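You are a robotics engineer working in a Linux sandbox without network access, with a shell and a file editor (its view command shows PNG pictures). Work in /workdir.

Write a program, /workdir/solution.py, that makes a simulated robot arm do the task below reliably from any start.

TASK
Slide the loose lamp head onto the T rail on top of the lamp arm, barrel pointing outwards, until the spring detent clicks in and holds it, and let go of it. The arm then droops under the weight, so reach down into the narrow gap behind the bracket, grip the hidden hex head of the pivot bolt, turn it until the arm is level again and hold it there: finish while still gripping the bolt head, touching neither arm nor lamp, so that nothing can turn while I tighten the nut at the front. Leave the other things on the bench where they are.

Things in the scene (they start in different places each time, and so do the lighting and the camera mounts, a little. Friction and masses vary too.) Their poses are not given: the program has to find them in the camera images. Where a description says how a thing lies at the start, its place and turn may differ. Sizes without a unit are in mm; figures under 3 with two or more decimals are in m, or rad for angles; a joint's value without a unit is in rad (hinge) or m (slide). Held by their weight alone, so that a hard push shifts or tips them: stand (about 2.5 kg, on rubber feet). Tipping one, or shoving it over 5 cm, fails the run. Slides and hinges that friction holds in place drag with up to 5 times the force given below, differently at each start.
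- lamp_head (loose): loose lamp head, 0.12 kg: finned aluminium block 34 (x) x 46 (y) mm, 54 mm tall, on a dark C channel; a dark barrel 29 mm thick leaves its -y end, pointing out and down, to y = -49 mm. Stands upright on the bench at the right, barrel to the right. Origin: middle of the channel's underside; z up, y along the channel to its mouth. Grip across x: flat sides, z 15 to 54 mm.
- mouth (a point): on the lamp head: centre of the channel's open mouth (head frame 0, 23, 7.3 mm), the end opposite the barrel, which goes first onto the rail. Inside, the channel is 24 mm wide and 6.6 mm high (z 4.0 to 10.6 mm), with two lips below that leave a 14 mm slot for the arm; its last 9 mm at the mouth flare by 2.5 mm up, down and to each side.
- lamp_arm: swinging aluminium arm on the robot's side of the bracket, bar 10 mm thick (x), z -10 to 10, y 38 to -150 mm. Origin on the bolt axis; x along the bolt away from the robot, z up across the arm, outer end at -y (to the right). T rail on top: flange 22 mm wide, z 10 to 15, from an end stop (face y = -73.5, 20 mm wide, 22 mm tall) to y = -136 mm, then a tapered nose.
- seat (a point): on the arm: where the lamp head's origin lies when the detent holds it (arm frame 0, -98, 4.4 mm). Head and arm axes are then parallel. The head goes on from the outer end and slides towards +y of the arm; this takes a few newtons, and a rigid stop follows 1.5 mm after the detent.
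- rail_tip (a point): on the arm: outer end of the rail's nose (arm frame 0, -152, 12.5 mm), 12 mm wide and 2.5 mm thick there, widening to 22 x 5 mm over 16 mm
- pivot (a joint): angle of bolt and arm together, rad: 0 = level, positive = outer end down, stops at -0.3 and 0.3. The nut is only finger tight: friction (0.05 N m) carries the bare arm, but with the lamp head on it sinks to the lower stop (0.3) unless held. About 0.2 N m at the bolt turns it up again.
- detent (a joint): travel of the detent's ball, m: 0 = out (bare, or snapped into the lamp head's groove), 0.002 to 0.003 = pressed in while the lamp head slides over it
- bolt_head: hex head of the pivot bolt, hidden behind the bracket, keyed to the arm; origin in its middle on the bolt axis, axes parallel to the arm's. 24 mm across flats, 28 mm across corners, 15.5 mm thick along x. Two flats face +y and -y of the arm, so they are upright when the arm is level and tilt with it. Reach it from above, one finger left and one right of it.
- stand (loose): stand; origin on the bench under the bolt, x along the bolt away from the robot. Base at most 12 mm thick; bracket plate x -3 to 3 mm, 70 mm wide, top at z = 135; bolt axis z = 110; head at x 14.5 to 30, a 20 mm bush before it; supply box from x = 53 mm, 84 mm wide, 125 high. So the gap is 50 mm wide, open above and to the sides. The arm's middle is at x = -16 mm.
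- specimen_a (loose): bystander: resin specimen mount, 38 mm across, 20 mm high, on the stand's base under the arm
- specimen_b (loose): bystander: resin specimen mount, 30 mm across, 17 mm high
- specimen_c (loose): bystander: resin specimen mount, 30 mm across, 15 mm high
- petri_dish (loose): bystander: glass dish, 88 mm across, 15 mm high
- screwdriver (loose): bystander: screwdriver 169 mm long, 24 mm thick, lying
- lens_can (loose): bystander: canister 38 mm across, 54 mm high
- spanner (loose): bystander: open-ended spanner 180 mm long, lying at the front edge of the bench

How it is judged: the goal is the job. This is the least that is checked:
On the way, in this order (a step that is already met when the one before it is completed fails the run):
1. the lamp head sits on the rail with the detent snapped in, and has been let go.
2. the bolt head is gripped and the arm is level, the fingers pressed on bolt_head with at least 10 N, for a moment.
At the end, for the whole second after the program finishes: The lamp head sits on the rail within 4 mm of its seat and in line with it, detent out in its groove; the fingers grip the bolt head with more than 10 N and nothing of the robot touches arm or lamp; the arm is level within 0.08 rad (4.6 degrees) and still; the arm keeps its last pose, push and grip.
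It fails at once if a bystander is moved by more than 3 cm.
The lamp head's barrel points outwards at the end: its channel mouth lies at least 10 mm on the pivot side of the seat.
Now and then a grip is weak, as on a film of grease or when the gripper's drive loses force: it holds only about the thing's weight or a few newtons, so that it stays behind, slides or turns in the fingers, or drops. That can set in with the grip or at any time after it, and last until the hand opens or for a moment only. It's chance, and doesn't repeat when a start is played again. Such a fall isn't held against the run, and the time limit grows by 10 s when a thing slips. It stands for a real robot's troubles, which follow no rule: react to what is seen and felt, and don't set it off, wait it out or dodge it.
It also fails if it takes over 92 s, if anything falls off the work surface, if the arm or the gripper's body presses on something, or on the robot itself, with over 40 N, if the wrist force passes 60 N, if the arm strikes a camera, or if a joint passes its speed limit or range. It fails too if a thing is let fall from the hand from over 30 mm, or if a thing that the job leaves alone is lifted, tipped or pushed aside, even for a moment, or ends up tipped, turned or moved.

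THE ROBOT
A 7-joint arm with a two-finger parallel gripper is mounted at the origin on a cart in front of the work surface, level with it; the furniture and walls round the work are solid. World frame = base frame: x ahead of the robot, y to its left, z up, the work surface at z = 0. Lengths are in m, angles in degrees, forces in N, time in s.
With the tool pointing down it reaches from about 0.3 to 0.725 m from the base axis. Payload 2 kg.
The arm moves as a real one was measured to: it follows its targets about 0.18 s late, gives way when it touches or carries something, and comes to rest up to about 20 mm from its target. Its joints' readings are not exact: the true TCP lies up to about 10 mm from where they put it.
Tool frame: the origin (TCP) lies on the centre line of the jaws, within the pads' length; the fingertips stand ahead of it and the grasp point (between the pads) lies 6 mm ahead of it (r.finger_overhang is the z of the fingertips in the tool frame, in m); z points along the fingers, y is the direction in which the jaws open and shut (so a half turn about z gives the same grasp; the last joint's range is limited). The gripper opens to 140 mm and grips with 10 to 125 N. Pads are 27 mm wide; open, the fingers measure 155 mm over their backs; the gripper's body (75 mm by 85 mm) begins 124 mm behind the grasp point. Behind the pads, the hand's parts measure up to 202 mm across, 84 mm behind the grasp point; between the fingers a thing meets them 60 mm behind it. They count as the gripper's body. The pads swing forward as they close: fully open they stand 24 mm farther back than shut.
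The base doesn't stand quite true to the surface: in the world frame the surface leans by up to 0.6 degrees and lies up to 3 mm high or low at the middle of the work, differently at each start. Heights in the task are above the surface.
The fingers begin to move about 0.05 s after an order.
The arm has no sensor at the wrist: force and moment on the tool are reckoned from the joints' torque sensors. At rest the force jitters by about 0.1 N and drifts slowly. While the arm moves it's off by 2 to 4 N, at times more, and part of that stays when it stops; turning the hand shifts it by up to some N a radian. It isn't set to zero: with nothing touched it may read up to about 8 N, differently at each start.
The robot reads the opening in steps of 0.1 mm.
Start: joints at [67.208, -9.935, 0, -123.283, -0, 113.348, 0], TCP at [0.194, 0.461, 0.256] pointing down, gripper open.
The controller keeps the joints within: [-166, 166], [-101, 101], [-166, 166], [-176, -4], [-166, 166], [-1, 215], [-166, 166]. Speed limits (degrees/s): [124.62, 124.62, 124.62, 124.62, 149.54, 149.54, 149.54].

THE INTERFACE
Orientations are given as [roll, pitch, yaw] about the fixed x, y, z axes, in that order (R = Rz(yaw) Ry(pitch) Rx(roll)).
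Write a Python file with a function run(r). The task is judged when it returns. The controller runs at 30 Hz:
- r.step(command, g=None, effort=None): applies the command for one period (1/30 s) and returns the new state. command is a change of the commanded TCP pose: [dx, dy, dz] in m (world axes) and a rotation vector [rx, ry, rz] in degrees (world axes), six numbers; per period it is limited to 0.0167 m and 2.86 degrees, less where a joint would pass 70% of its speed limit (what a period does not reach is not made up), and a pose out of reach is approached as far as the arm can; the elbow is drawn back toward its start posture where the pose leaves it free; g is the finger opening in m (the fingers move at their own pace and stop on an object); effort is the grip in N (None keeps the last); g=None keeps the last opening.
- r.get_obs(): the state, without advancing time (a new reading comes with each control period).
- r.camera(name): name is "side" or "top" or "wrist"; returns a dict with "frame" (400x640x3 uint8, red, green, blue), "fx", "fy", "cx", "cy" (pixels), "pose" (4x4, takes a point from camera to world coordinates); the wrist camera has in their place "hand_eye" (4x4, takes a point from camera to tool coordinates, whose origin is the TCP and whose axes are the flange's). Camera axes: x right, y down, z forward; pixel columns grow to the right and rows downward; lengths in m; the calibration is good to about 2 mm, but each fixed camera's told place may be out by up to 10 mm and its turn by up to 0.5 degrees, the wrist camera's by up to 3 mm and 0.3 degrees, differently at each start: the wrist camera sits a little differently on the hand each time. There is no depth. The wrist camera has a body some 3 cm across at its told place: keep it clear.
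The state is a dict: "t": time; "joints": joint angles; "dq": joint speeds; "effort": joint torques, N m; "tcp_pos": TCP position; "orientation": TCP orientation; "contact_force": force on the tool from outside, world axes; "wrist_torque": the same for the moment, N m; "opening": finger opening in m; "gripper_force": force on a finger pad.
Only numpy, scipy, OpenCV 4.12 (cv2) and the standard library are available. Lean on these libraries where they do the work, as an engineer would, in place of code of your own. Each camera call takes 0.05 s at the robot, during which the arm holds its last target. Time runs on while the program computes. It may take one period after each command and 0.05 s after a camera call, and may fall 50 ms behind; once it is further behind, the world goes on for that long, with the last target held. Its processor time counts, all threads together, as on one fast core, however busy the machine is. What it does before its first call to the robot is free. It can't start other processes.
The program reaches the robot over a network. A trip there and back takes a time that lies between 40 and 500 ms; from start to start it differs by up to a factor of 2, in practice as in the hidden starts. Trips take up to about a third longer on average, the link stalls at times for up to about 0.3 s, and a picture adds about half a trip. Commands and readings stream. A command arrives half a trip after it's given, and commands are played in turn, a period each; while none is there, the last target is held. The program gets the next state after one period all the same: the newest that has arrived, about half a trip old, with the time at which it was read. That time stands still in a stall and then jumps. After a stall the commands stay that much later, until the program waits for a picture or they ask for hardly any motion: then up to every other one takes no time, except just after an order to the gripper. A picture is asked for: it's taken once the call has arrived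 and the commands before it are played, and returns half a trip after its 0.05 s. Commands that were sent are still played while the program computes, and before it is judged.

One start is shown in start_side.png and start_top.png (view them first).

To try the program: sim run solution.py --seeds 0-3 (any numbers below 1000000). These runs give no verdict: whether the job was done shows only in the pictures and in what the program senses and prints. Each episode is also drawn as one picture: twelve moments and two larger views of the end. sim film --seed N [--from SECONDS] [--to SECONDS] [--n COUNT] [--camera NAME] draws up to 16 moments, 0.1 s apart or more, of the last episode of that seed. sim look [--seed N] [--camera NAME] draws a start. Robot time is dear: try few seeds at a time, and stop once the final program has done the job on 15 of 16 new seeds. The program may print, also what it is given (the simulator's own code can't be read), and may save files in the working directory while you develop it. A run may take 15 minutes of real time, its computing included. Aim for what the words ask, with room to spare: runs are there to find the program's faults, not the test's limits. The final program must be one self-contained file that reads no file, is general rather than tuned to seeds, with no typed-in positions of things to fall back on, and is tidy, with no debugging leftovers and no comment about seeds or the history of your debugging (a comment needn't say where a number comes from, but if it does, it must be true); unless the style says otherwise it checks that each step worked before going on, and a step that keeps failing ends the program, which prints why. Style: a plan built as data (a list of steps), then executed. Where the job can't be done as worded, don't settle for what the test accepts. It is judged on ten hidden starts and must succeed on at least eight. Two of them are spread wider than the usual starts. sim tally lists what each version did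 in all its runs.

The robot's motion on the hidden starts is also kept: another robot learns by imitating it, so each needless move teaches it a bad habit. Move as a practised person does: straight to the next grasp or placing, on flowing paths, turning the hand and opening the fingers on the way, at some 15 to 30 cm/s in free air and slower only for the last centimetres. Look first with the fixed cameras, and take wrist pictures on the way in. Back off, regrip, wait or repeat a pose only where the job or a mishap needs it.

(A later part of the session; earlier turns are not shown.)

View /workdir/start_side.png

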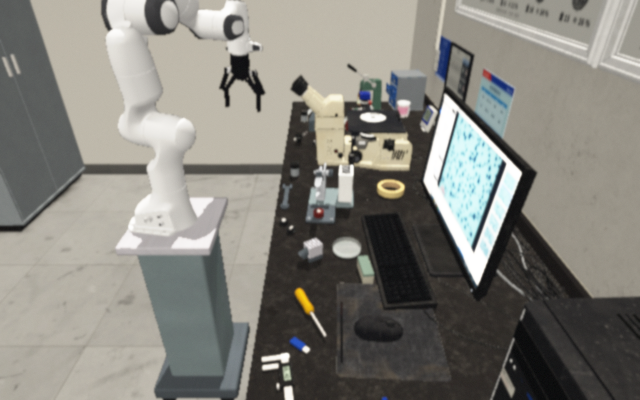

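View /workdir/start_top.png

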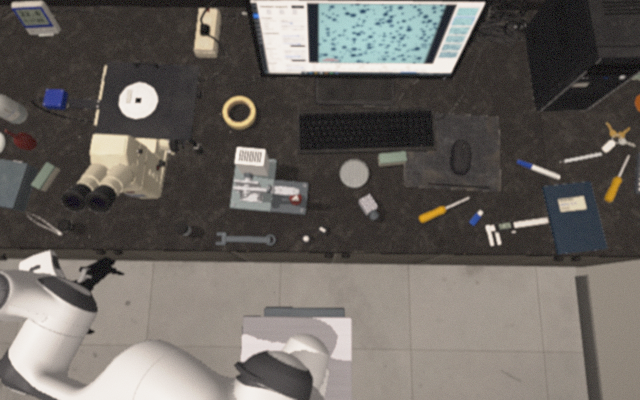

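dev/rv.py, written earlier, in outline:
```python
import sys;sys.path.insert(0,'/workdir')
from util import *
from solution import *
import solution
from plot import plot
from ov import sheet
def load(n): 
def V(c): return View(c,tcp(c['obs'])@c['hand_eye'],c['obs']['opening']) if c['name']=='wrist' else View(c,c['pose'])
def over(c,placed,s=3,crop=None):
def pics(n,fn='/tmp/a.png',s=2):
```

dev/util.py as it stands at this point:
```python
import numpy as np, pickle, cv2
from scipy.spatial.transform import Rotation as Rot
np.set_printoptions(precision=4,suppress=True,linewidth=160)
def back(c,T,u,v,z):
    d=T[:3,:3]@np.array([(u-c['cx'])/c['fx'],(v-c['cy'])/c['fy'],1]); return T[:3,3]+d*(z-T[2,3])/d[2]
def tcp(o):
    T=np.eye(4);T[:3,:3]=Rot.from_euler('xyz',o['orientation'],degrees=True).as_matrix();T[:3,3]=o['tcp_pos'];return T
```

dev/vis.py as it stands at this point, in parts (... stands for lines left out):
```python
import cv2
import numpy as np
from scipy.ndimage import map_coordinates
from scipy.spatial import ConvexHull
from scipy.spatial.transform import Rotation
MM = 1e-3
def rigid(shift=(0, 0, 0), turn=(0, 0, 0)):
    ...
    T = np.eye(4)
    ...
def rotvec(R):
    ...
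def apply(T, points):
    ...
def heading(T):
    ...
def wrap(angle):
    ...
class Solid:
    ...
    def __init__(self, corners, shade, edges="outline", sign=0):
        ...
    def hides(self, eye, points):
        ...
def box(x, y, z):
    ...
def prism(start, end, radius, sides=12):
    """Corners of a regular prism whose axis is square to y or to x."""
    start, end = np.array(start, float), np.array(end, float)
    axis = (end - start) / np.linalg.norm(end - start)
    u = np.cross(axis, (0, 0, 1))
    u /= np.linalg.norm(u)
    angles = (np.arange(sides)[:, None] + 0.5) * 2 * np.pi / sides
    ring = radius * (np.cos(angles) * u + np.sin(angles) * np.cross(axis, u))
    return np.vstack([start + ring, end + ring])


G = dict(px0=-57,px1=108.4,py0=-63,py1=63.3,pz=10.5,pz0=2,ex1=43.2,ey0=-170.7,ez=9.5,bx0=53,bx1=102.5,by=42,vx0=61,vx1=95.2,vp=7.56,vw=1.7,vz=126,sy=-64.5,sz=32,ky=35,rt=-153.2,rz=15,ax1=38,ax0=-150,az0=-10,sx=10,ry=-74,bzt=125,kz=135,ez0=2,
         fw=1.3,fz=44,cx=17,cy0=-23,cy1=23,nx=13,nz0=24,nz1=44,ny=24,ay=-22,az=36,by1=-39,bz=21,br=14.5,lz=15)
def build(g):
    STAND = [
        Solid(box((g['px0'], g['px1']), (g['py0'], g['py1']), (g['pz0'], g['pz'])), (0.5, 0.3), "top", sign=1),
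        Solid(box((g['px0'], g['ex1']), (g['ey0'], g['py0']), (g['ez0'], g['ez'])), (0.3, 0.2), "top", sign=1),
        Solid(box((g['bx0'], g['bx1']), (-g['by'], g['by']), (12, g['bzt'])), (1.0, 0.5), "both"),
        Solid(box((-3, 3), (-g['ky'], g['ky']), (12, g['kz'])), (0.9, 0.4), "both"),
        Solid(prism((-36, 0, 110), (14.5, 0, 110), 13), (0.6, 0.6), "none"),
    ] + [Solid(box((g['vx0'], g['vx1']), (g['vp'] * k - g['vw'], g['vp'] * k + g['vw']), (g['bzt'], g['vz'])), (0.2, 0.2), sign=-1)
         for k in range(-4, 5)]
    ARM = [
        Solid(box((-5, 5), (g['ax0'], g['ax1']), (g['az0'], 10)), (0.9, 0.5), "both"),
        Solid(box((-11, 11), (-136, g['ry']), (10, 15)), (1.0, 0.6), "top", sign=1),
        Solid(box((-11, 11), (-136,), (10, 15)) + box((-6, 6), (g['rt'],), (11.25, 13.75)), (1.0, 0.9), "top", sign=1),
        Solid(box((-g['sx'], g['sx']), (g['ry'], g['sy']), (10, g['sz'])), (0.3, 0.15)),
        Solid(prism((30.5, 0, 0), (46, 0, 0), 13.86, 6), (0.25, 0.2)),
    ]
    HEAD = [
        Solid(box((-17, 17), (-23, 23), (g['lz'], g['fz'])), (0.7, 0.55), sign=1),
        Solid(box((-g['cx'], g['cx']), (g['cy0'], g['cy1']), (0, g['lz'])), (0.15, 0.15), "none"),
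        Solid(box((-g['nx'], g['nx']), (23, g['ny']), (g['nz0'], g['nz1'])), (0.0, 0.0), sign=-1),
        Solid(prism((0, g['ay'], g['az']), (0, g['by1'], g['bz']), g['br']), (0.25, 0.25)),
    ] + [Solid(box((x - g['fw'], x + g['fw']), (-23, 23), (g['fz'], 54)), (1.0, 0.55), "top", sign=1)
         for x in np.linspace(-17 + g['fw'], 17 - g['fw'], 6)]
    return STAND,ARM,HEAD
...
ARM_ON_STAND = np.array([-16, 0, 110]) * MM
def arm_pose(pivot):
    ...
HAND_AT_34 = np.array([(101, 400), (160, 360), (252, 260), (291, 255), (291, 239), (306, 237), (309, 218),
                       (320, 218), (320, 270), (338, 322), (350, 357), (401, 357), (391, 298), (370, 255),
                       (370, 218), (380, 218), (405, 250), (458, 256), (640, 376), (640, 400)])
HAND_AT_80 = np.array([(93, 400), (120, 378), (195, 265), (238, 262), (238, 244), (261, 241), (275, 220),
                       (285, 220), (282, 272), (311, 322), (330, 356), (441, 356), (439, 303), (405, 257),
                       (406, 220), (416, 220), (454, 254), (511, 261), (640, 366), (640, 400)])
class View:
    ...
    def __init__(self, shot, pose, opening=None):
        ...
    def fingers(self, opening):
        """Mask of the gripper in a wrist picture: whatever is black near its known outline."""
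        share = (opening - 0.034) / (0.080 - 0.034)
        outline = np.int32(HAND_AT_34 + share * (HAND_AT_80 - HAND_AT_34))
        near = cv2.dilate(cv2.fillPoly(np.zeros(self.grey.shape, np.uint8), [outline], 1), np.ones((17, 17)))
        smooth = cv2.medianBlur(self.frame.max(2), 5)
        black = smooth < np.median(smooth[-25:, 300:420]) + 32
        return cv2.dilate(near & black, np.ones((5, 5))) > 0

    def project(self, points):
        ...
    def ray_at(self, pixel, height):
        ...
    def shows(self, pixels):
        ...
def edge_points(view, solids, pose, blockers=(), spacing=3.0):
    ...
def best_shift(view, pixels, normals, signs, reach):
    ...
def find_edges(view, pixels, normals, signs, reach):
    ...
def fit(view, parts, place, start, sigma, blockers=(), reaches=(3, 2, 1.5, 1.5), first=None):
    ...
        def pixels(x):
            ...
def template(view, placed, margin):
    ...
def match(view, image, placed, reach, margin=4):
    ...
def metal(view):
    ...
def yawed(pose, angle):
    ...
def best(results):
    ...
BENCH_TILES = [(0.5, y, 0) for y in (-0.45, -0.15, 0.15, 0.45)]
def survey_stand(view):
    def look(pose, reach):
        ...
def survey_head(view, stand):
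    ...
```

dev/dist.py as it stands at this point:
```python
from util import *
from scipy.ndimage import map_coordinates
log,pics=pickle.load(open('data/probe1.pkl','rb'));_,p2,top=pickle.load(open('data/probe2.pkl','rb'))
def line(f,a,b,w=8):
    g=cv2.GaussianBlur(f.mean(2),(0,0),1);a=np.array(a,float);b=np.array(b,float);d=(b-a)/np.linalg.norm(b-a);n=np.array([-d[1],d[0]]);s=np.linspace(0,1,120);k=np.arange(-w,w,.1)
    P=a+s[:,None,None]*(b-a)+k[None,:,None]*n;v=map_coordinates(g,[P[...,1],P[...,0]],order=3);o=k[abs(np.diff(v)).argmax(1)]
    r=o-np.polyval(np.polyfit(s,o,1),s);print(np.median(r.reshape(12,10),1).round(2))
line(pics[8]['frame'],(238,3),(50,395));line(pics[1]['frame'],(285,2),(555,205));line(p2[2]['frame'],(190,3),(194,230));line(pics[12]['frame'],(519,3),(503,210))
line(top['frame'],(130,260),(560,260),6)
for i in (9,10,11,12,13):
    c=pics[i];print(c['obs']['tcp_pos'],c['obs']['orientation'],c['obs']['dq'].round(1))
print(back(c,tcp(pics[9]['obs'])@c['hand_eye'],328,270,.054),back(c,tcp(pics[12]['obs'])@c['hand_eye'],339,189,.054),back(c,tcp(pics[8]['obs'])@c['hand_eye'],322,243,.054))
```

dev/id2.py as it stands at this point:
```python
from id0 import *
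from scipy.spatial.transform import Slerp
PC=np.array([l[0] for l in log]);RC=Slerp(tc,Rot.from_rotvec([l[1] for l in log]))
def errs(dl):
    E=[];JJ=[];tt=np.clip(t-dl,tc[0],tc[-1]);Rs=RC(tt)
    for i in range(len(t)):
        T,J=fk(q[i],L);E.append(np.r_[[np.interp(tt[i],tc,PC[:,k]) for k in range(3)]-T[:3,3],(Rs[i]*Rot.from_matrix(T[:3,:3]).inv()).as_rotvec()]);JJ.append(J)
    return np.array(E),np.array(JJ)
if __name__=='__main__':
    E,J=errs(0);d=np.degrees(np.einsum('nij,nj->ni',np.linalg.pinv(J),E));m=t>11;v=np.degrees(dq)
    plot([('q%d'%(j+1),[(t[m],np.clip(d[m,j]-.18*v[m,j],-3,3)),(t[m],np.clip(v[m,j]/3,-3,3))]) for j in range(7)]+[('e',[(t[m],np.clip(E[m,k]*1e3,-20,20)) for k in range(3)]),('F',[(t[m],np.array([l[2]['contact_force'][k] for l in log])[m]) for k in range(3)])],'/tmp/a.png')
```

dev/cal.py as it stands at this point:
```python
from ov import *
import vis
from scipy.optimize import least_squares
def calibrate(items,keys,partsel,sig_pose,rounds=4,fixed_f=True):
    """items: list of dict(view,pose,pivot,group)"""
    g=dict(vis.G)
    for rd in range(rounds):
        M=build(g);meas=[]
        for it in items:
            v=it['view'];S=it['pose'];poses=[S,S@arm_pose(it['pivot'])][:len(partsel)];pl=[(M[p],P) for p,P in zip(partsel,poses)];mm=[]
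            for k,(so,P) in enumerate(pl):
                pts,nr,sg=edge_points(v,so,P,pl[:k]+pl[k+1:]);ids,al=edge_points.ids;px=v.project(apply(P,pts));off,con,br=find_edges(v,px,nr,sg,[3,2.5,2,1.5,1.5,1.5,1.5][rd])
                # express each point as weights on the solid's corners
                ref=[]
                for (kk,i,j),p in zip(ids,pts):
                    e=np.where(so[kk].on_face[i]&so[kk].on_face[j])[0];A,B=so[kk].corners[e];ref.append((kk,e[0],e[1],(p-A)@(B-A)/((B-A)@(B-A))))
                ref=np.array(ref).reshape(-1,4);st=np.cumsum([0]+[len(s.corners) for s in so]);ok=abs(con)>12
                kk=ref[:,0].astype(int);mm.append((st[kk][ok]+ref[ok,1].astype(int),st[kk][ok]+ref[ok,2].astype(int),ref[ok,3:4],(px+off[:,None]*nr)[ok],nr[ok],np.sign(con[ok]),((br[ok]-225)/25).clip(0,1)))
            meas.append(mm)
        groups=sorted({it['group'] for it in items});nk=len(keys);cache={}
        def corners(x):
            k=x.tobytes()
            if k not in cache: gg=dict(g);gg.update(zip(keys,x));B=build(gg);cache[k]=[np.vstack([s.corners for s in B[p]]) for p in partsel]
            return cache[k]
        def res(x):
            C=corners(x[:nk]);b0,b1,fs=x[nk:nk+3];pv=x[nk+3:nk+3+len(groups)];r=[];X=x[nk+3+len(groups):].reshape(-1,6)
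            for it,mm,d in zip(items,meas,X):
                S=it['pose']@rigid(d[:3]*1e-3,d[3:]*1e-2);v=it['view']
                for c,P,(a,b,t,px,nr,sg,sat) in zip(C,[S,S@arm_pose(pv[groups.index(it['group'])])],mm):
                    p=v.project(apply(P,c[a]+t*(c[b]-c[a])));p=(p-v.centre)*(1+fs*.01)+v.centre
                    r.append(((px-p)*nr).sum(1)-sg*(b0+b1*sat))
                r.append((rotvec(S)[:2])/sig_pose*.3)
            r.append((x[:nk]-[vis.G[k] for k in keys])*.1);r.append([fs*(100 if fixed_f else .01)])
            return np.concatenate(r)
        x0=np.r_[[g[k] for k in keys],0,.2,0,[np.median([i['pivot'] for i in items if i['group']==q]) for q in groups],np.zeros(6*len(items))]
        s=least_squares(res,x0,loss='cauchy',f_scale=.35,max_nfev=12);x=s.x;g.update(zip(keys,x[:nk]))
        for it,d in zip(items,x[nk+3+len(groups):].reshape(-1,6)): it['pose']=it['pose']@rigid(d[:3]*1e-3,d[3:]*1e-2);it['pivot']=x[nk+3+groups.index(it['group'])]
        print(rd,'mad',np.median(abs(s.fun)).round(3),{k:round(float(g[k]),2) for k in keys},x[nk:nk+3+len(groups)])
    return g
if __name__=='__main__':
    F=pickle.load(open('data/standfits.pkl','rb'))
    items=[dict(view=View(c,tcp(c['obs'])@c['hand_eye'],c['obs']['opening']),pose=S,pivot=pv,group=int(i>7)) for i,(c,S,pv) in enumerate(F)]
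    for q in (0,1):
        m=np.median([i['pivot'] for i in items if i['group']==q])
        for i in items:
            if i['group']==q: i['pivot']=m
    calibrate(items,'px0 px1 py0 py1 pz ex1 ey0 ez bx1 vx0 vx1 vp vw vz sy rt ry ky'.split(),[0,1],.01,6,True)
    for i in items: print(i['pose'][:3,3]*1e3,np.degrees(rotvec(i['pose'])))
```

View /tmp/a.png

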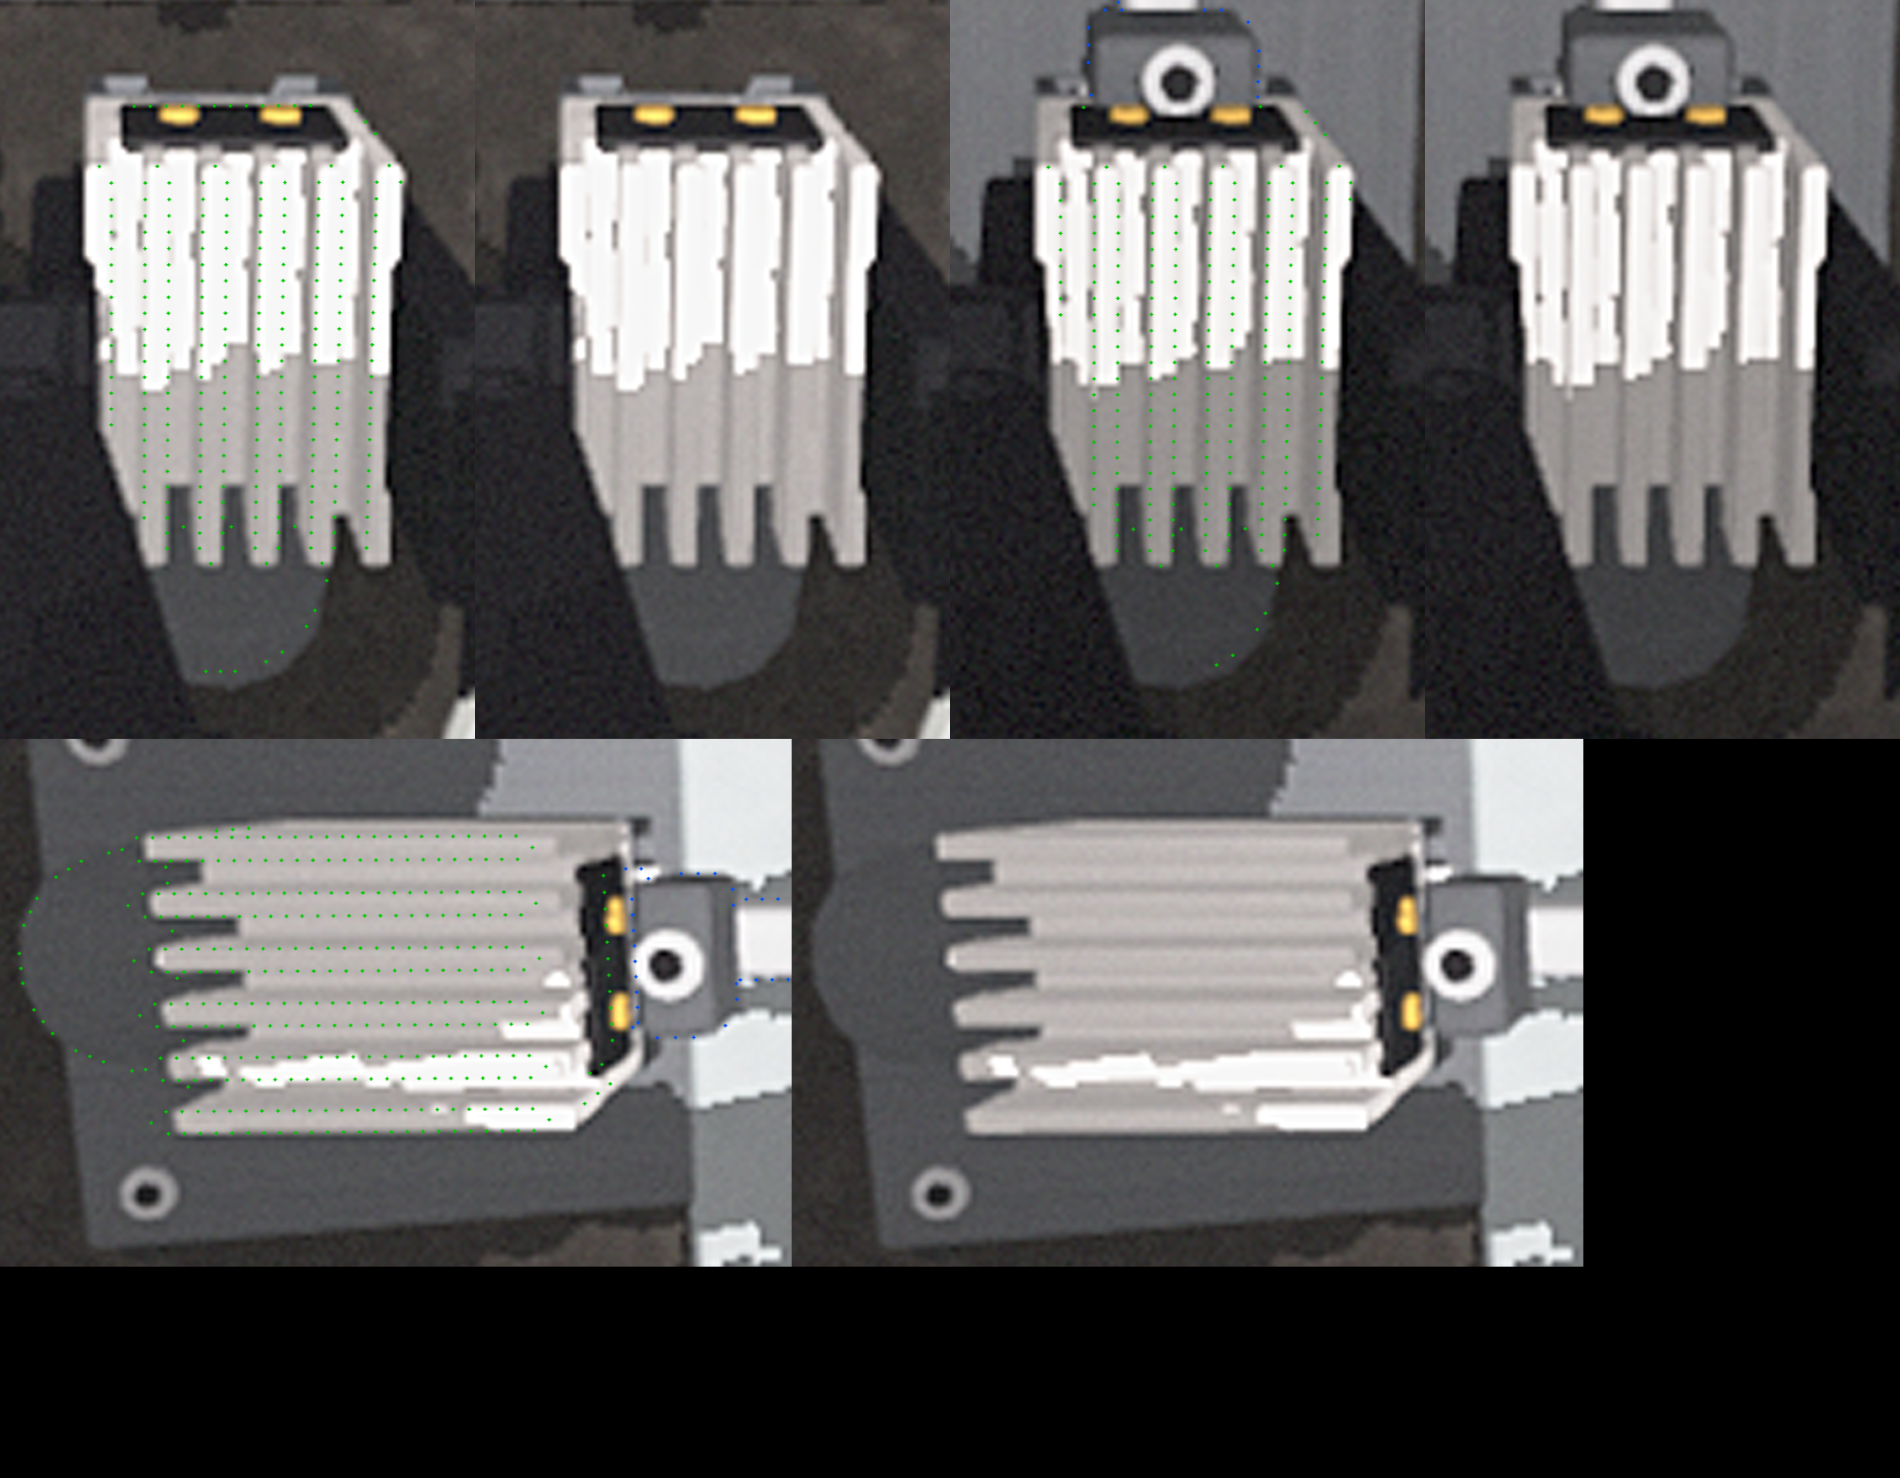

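```bash
cd /workdir/dev; python3 - <<'E'
s=open('vis.py').read()
a=s.index("    HEAD = [");b=s.index("    return STAND,ARM,HEAD")
s=s[:a]+'''    HEAD = [
        Solid(box((-16.5,16.5), (-22.5,22.5), (0, 12)), (0.15, 0.15), "none"),
        Solid(prism((0, -24, 35), (0, -40, 21), 14.5), (0.25, 0.25),"none"),
        Solid(box((-17, 17), (-23, 23), (g['lz'], g['fz'])), (0.7, 0.55), sign=1),
        Solid(box((-g['nx'], g['nx']), (23.4, g['ny']), (g['nz0'], g['nz1'])), (0.0, 0.0), sign=-1),
    ] + [Solid(box((x - g['fw'], x + g['fw']), (-g['fy'], g['fy']), (g['fz'], 54)), (1.0, 0.55), "top", sign=1)
         for x in g['fp']*np.arange(-2.5,3)]
'''+s[b:]
s=s.replace("fw=1.3,fz=44","fp=6.28,fy=23,fw=1.3,fz=42").replace("nz1=44","nz1=43")
open('vis.py','w').write(s)
E
cat > calh.py <<'E'
import rv,pickle,numpy as np,solution as so
from util import tcp
from cal import *
import vis
_,p1=pickle.load(open('data/probe1.pkl','rb'));_,p2,top=pickle.load(open('data/probe2.pkl','rb'));L,P,E=rv.load('1_8868')
items=[]
def add(c,H):
    v=View(c,tcp(c['obs'])@c['hand_eye'],c['obs']['opening']);t=np.array([0,0,.054])
    x,m=fit(v,[vis.HEAD],lambda x:[H@so.about(t,x)],np.zeros(6),[.005]*3+[.005,.005,.03]);items.append(dict(view=v,pose=H@so.about(t,x),pivot=0,group=0));print(m)
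for i in (8,9,12): add(p1[i],so.locate_head(rv.V(dict(p1[i],name='wrist')),rigid((.5,-.4,0),(0,0,2.06)))[1])
add(p1[11],rigid((0.5031,-0.4022,0.0042),(0,0,2.0548)));add(p2[1],rigid((.4807,-.2757,.005),(0,0,-.418)));add(P[1],P[1]['post']['head'])
for i in (2,3,4): add(P[i],tcp(P[i]['obs'])@P[i]['post']['held'])
g=calibrate(items,'lz fz nx ny nz0 nz1 fw fp'.split(),[2],.01,5)
ims=[]
for it in items:
    v=it['view'];x,m=fit(v,[build(g)[2]],lambda x:[it['pose']@rigid(x[:3],x[3:])],np.zeros(6),[.003]*3+[.01]*3);ims.append(dots(v,s=5));print(m,it['pose'][:3,3]*1e3,np.degrees(rotvec(it['pose'])),fit.debug['sd'][:6]*1e3)
sheet(ims,'/tmp/a.png',3)
E
python3 calh.py
```

View /tmp/a.png

```text
[(217, 223)]
[(274, 278)]
[(248, 268)]
[(206, 251)]
[(171, 257)]
[(152, 267)]
[(158, 282)]
[(157, 283)]
[(179, 282)]
0 mad 0.172 {'lz': 14.61, 'fz': 40.33, 'nx': 13.39, 'ny': 24.32, 'nz0': 23.74, 'nz1': 46.47, 'fw': 1.05, 'fp': 6.32} [ 0.3796  0.3106 -0.     -0.    ]
1 mad 0.164 {'lz': 14.32, 'fz': 39.73, 'nx': 13.47, 'ny': 24.66, 'nz0': 23.93, 'nz1': 45.98, 'fw': 0.96, 'fp': 6.35} [ 0.4869  0.3188 -0.     -3.5839]
2 mad 0.145 {'lz': 14.38, 'fz': 39.97, 'nx': 13.57, 'ny': 25.03, 'nz0': 23.96, 'nz1': 45.43, 'fw': 0.89, 'fp': 6.42} [ 0.5567  0.338  -0.     -3.5839]
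3 mad 0.129 {'lz': 14.49, 'fz': 40.35, 'nx': 13.48, 'ny': 25.05, 'nz0': 24.22, 'nz1': 45.32, 'fw': 0.92, 'fp': 6.4} [ 0.4852  0.3626  0.     -6.2043]
4 mad 0.135 {'lz': 14.54, 'fz': 40.45, 'nx': 13.48, 'ny': 25.04, 'nz0': 24.26, 'nz1': 45.38, 'fw': 0.93, 'fp': 6.4} [ 0.4815  0.3644  0.     -7.1771]
[(209, 213)] [ 501.3592 -407.8429   -1.1927] [  1.0462   4.1524 116.8281] [0.3574 0.4134 0.9827 8.7791 4.2323 4.0334]
[(259, 261)] [ 503.8741 -405.2319    0.2156] [ -0.9259   0.7401 118.2013] [0.2729 0.394  0.5518 8.6494 3.2884 3.8826]
[(235, 258)] [ 506.5226 -402.5143    0.3968] [ -0.2607   2.1001 117.9763] [0.2042 0.3984 0.643  9.3096 3.6162 2.6354]
[(207, 242)] [ 506.9573 -399.8084   -1.3526] [ -0.3587   0.4598 117.8368] [0.157  0.4394 0.551  5.3854 3.094  2.5667]
[(161, 245)] [ 481.1864 -277.3743   -0.3128] [ -0.3382  -0.0873 -23.9995] [0.2246 0.4196 0.9442 8.5472 3.672  3.6436]
[(144, 249)] [ 480.0658 -275.5624   -0.8296] [ -0.1928   0.4933 -24.4283] [0.1793 0.5226 1.3084 8.7532 4.2589 4.3119]
[(143, 253)] [515.3675  -7.7996 145.7261] [-0.0436 -0.3229 -7.3617] [0.3125 0.3476 0.8605 7.3329 5.7238 3.6435]
[(147, 254)] [515.5898   7.0167 114.045 ] [ 0.0788 -1.0809 -8.8232] [0.314  0.3304 0.7684 7.9955 5.7258 3.6237]
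[(161, 249)] [531.0528  99.631  117.3274] [ 0.4304 -1.495  -8.5797] [0.3079 0.3989 0.7569 8.0715 5.6154 3.399 ]
```

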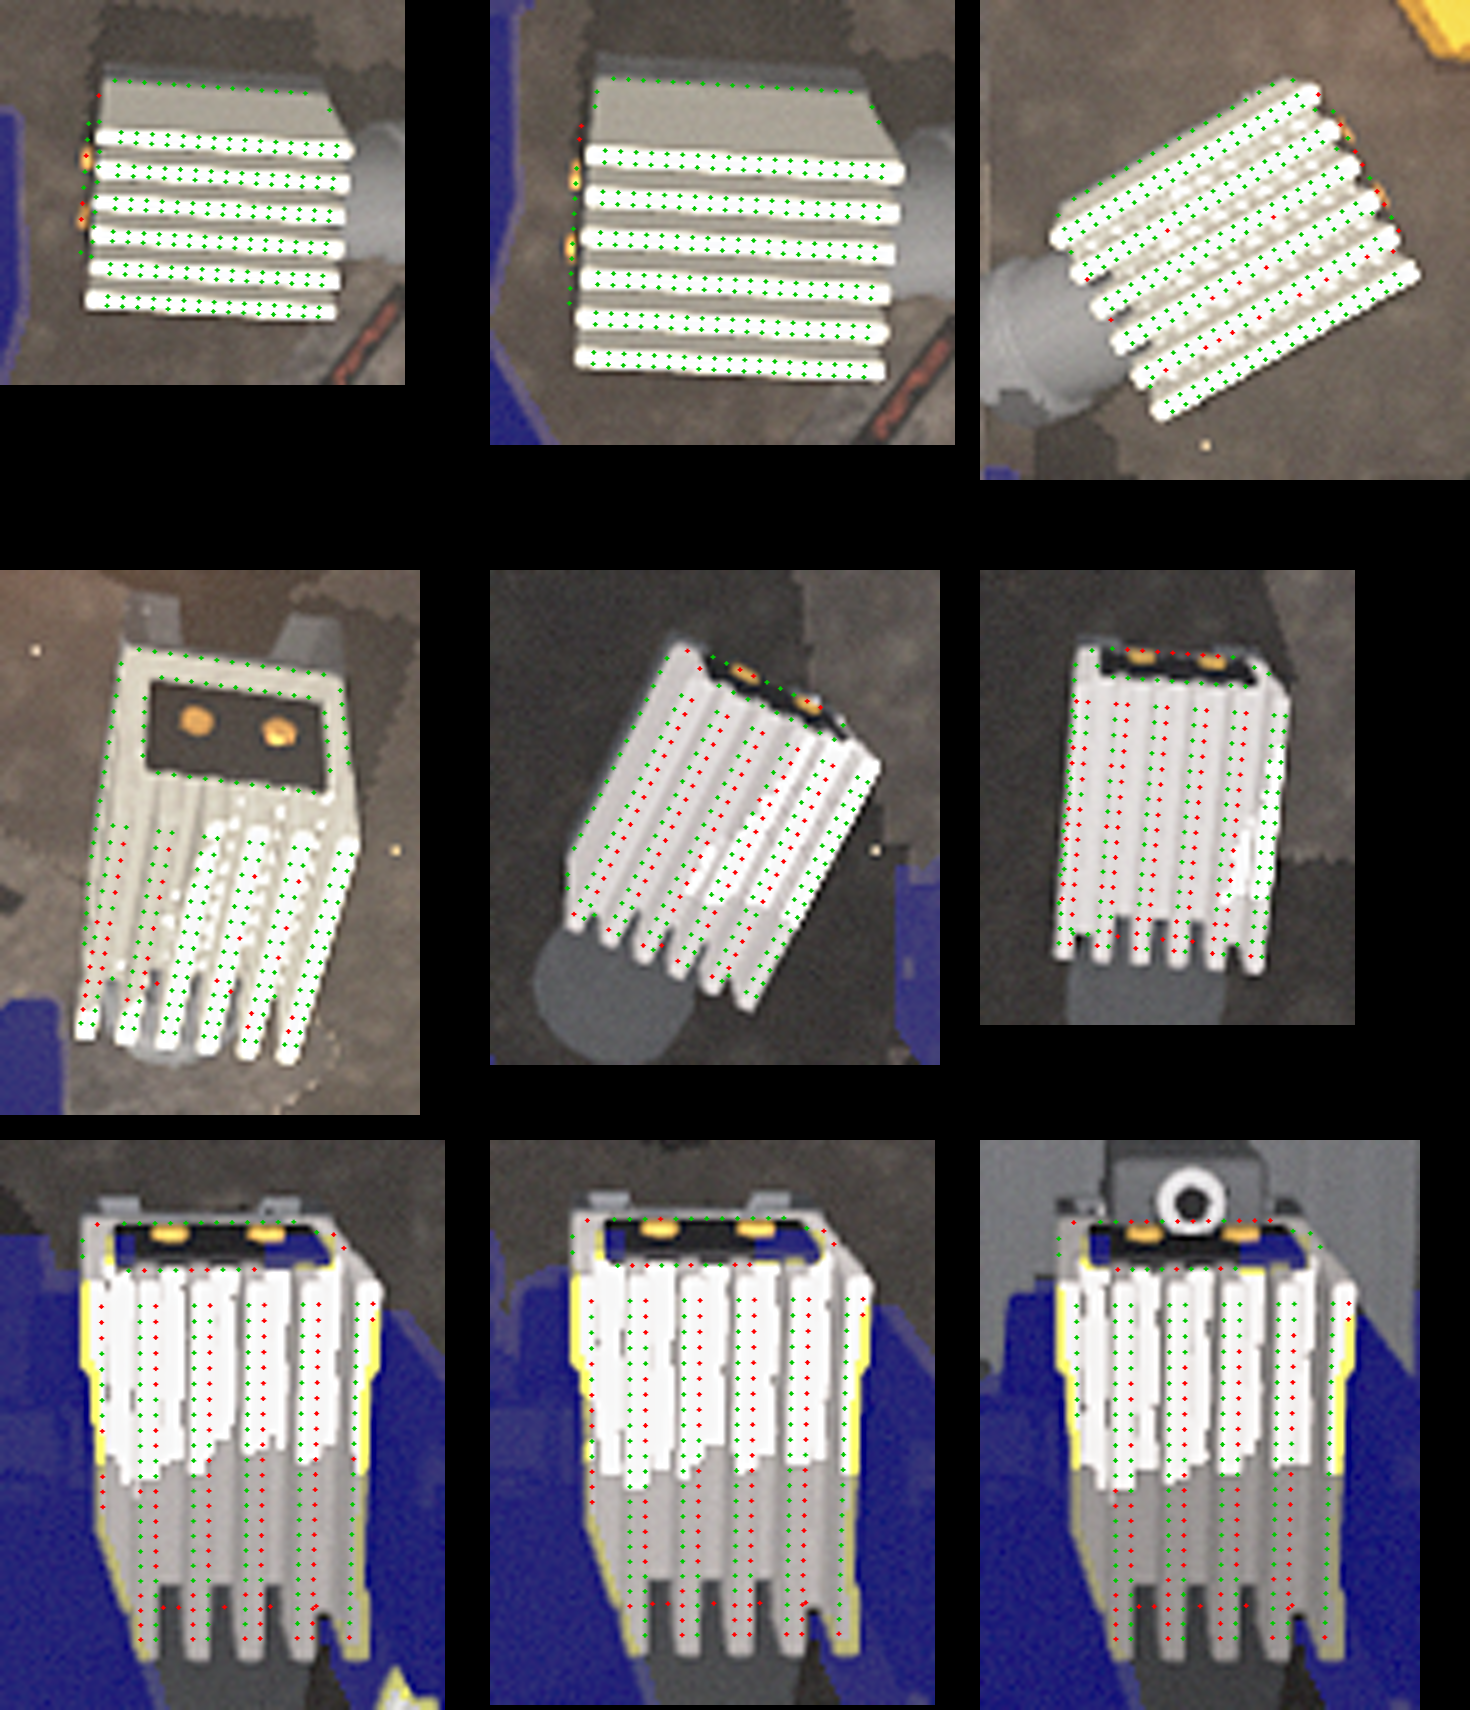

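```bash
cd /workdir/dev; sed -i "s/'lz fz nx ny nz0 nz1 fw fp'/'lz fz nx ny nz0 nz1 fp fy'/" calh.py; sed -i "s/r.append(\[fs\*(100 if fixed_f else .01)\])/r.append([fs*(100 if fixed_f else .01)]+[(b0+.1)*2,(b1-.35)*2]*40)/" cal.py; sed -i "s/fz=42/fz=41/;s/ny=24,/ny=24.6,/;s/nz1=43/nz1=44.5/;s/^        smooth = cv2.medianBlur(self.frame.max(2), 5)/        near[:213] = 0\n&/" vis.py; python3 calh.py | tail -11
```

View /tmp/a.png

```text
3 mad 0.13 {'lz': 14.45, 'fz': 39.93, 'nx': 13.0, 'ny': 24.08, 'nz0': 24.85, 'nz1': 46.78, 'fp': 6.31, 'fy': 23.29} [     -0.0506       0.4035       0.     4046775.8193]
4 mad 0.129 {'lz': 14.44, 'fz': 39.9, 'nx': 12.99, 'ny': 24.08, 'nz0': 24.89, 'nz1': 46.85, 'fp': 6.31, 'fy': 23.28} [-5.1406e-02  4.0354e-01  2.5688e-06 -1.0117e+08]
[(221, 225)] [ 500.7079 -406.1644    3.491 ] [  0.4329   2.7028 117.262 ] [0.3326 0.3865 0.8716 7.6317 4.1557 3.6604]
[(276, 282)] [ 502.2414 -404.34      3.9611] [ -0.1927   1.8774 117.749 ] [0.2533 0.3652 0.4977 7.3332 3.1942 3.3814]
[(253, 268)] [ 507.0572 -403.0484    4.1593] [ -0.734    1.8711 117.9428] [0.2002 0.4303 0.5838 8.5162 3.5816 2.5287]
[(218, 254)] [ 505.8366 -401.0514    1.6422] [ -1.6057  -1.3279 117.4882] [0.1506 0.3975 0.4521 6.3461 2.9529 2.4471]
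[(175, 260)] [ 479.7571 -277.7154    4.9135] [ -3.2148   0.6267 -24.5828] [0.2145 0.3271 0.7821 7.2182 3.4335 3.1444]
[(141, 251)] [ 479.8769 -274.6382    4.6278] [ -1.1812   0.8033 -24.4238] [0.3853 0.3921 0.9935 8.1081 7.2168 3.8122]
[(174, 283)] [514.9871  -6.1226 149.4269] [ 0.0592 -0.0644 -7.5262] [0.2599 0.2158 0.6414 4.3654 4.8615 2.7083]
[(172, 284)] [515.2091   8.8387 117.395 ] [ 0.6304 -0.781  -8.958 ] [0.259  0.2093 0.6238 4.2591 4.8741 2.7142]
[(188, 282)] [530.6545 100.9884 120.2158] [ 0.4922 -1.1581 -8.8505] [0.2995 0.2519 0.5655 4.7746 5.4955 2.5177]
```

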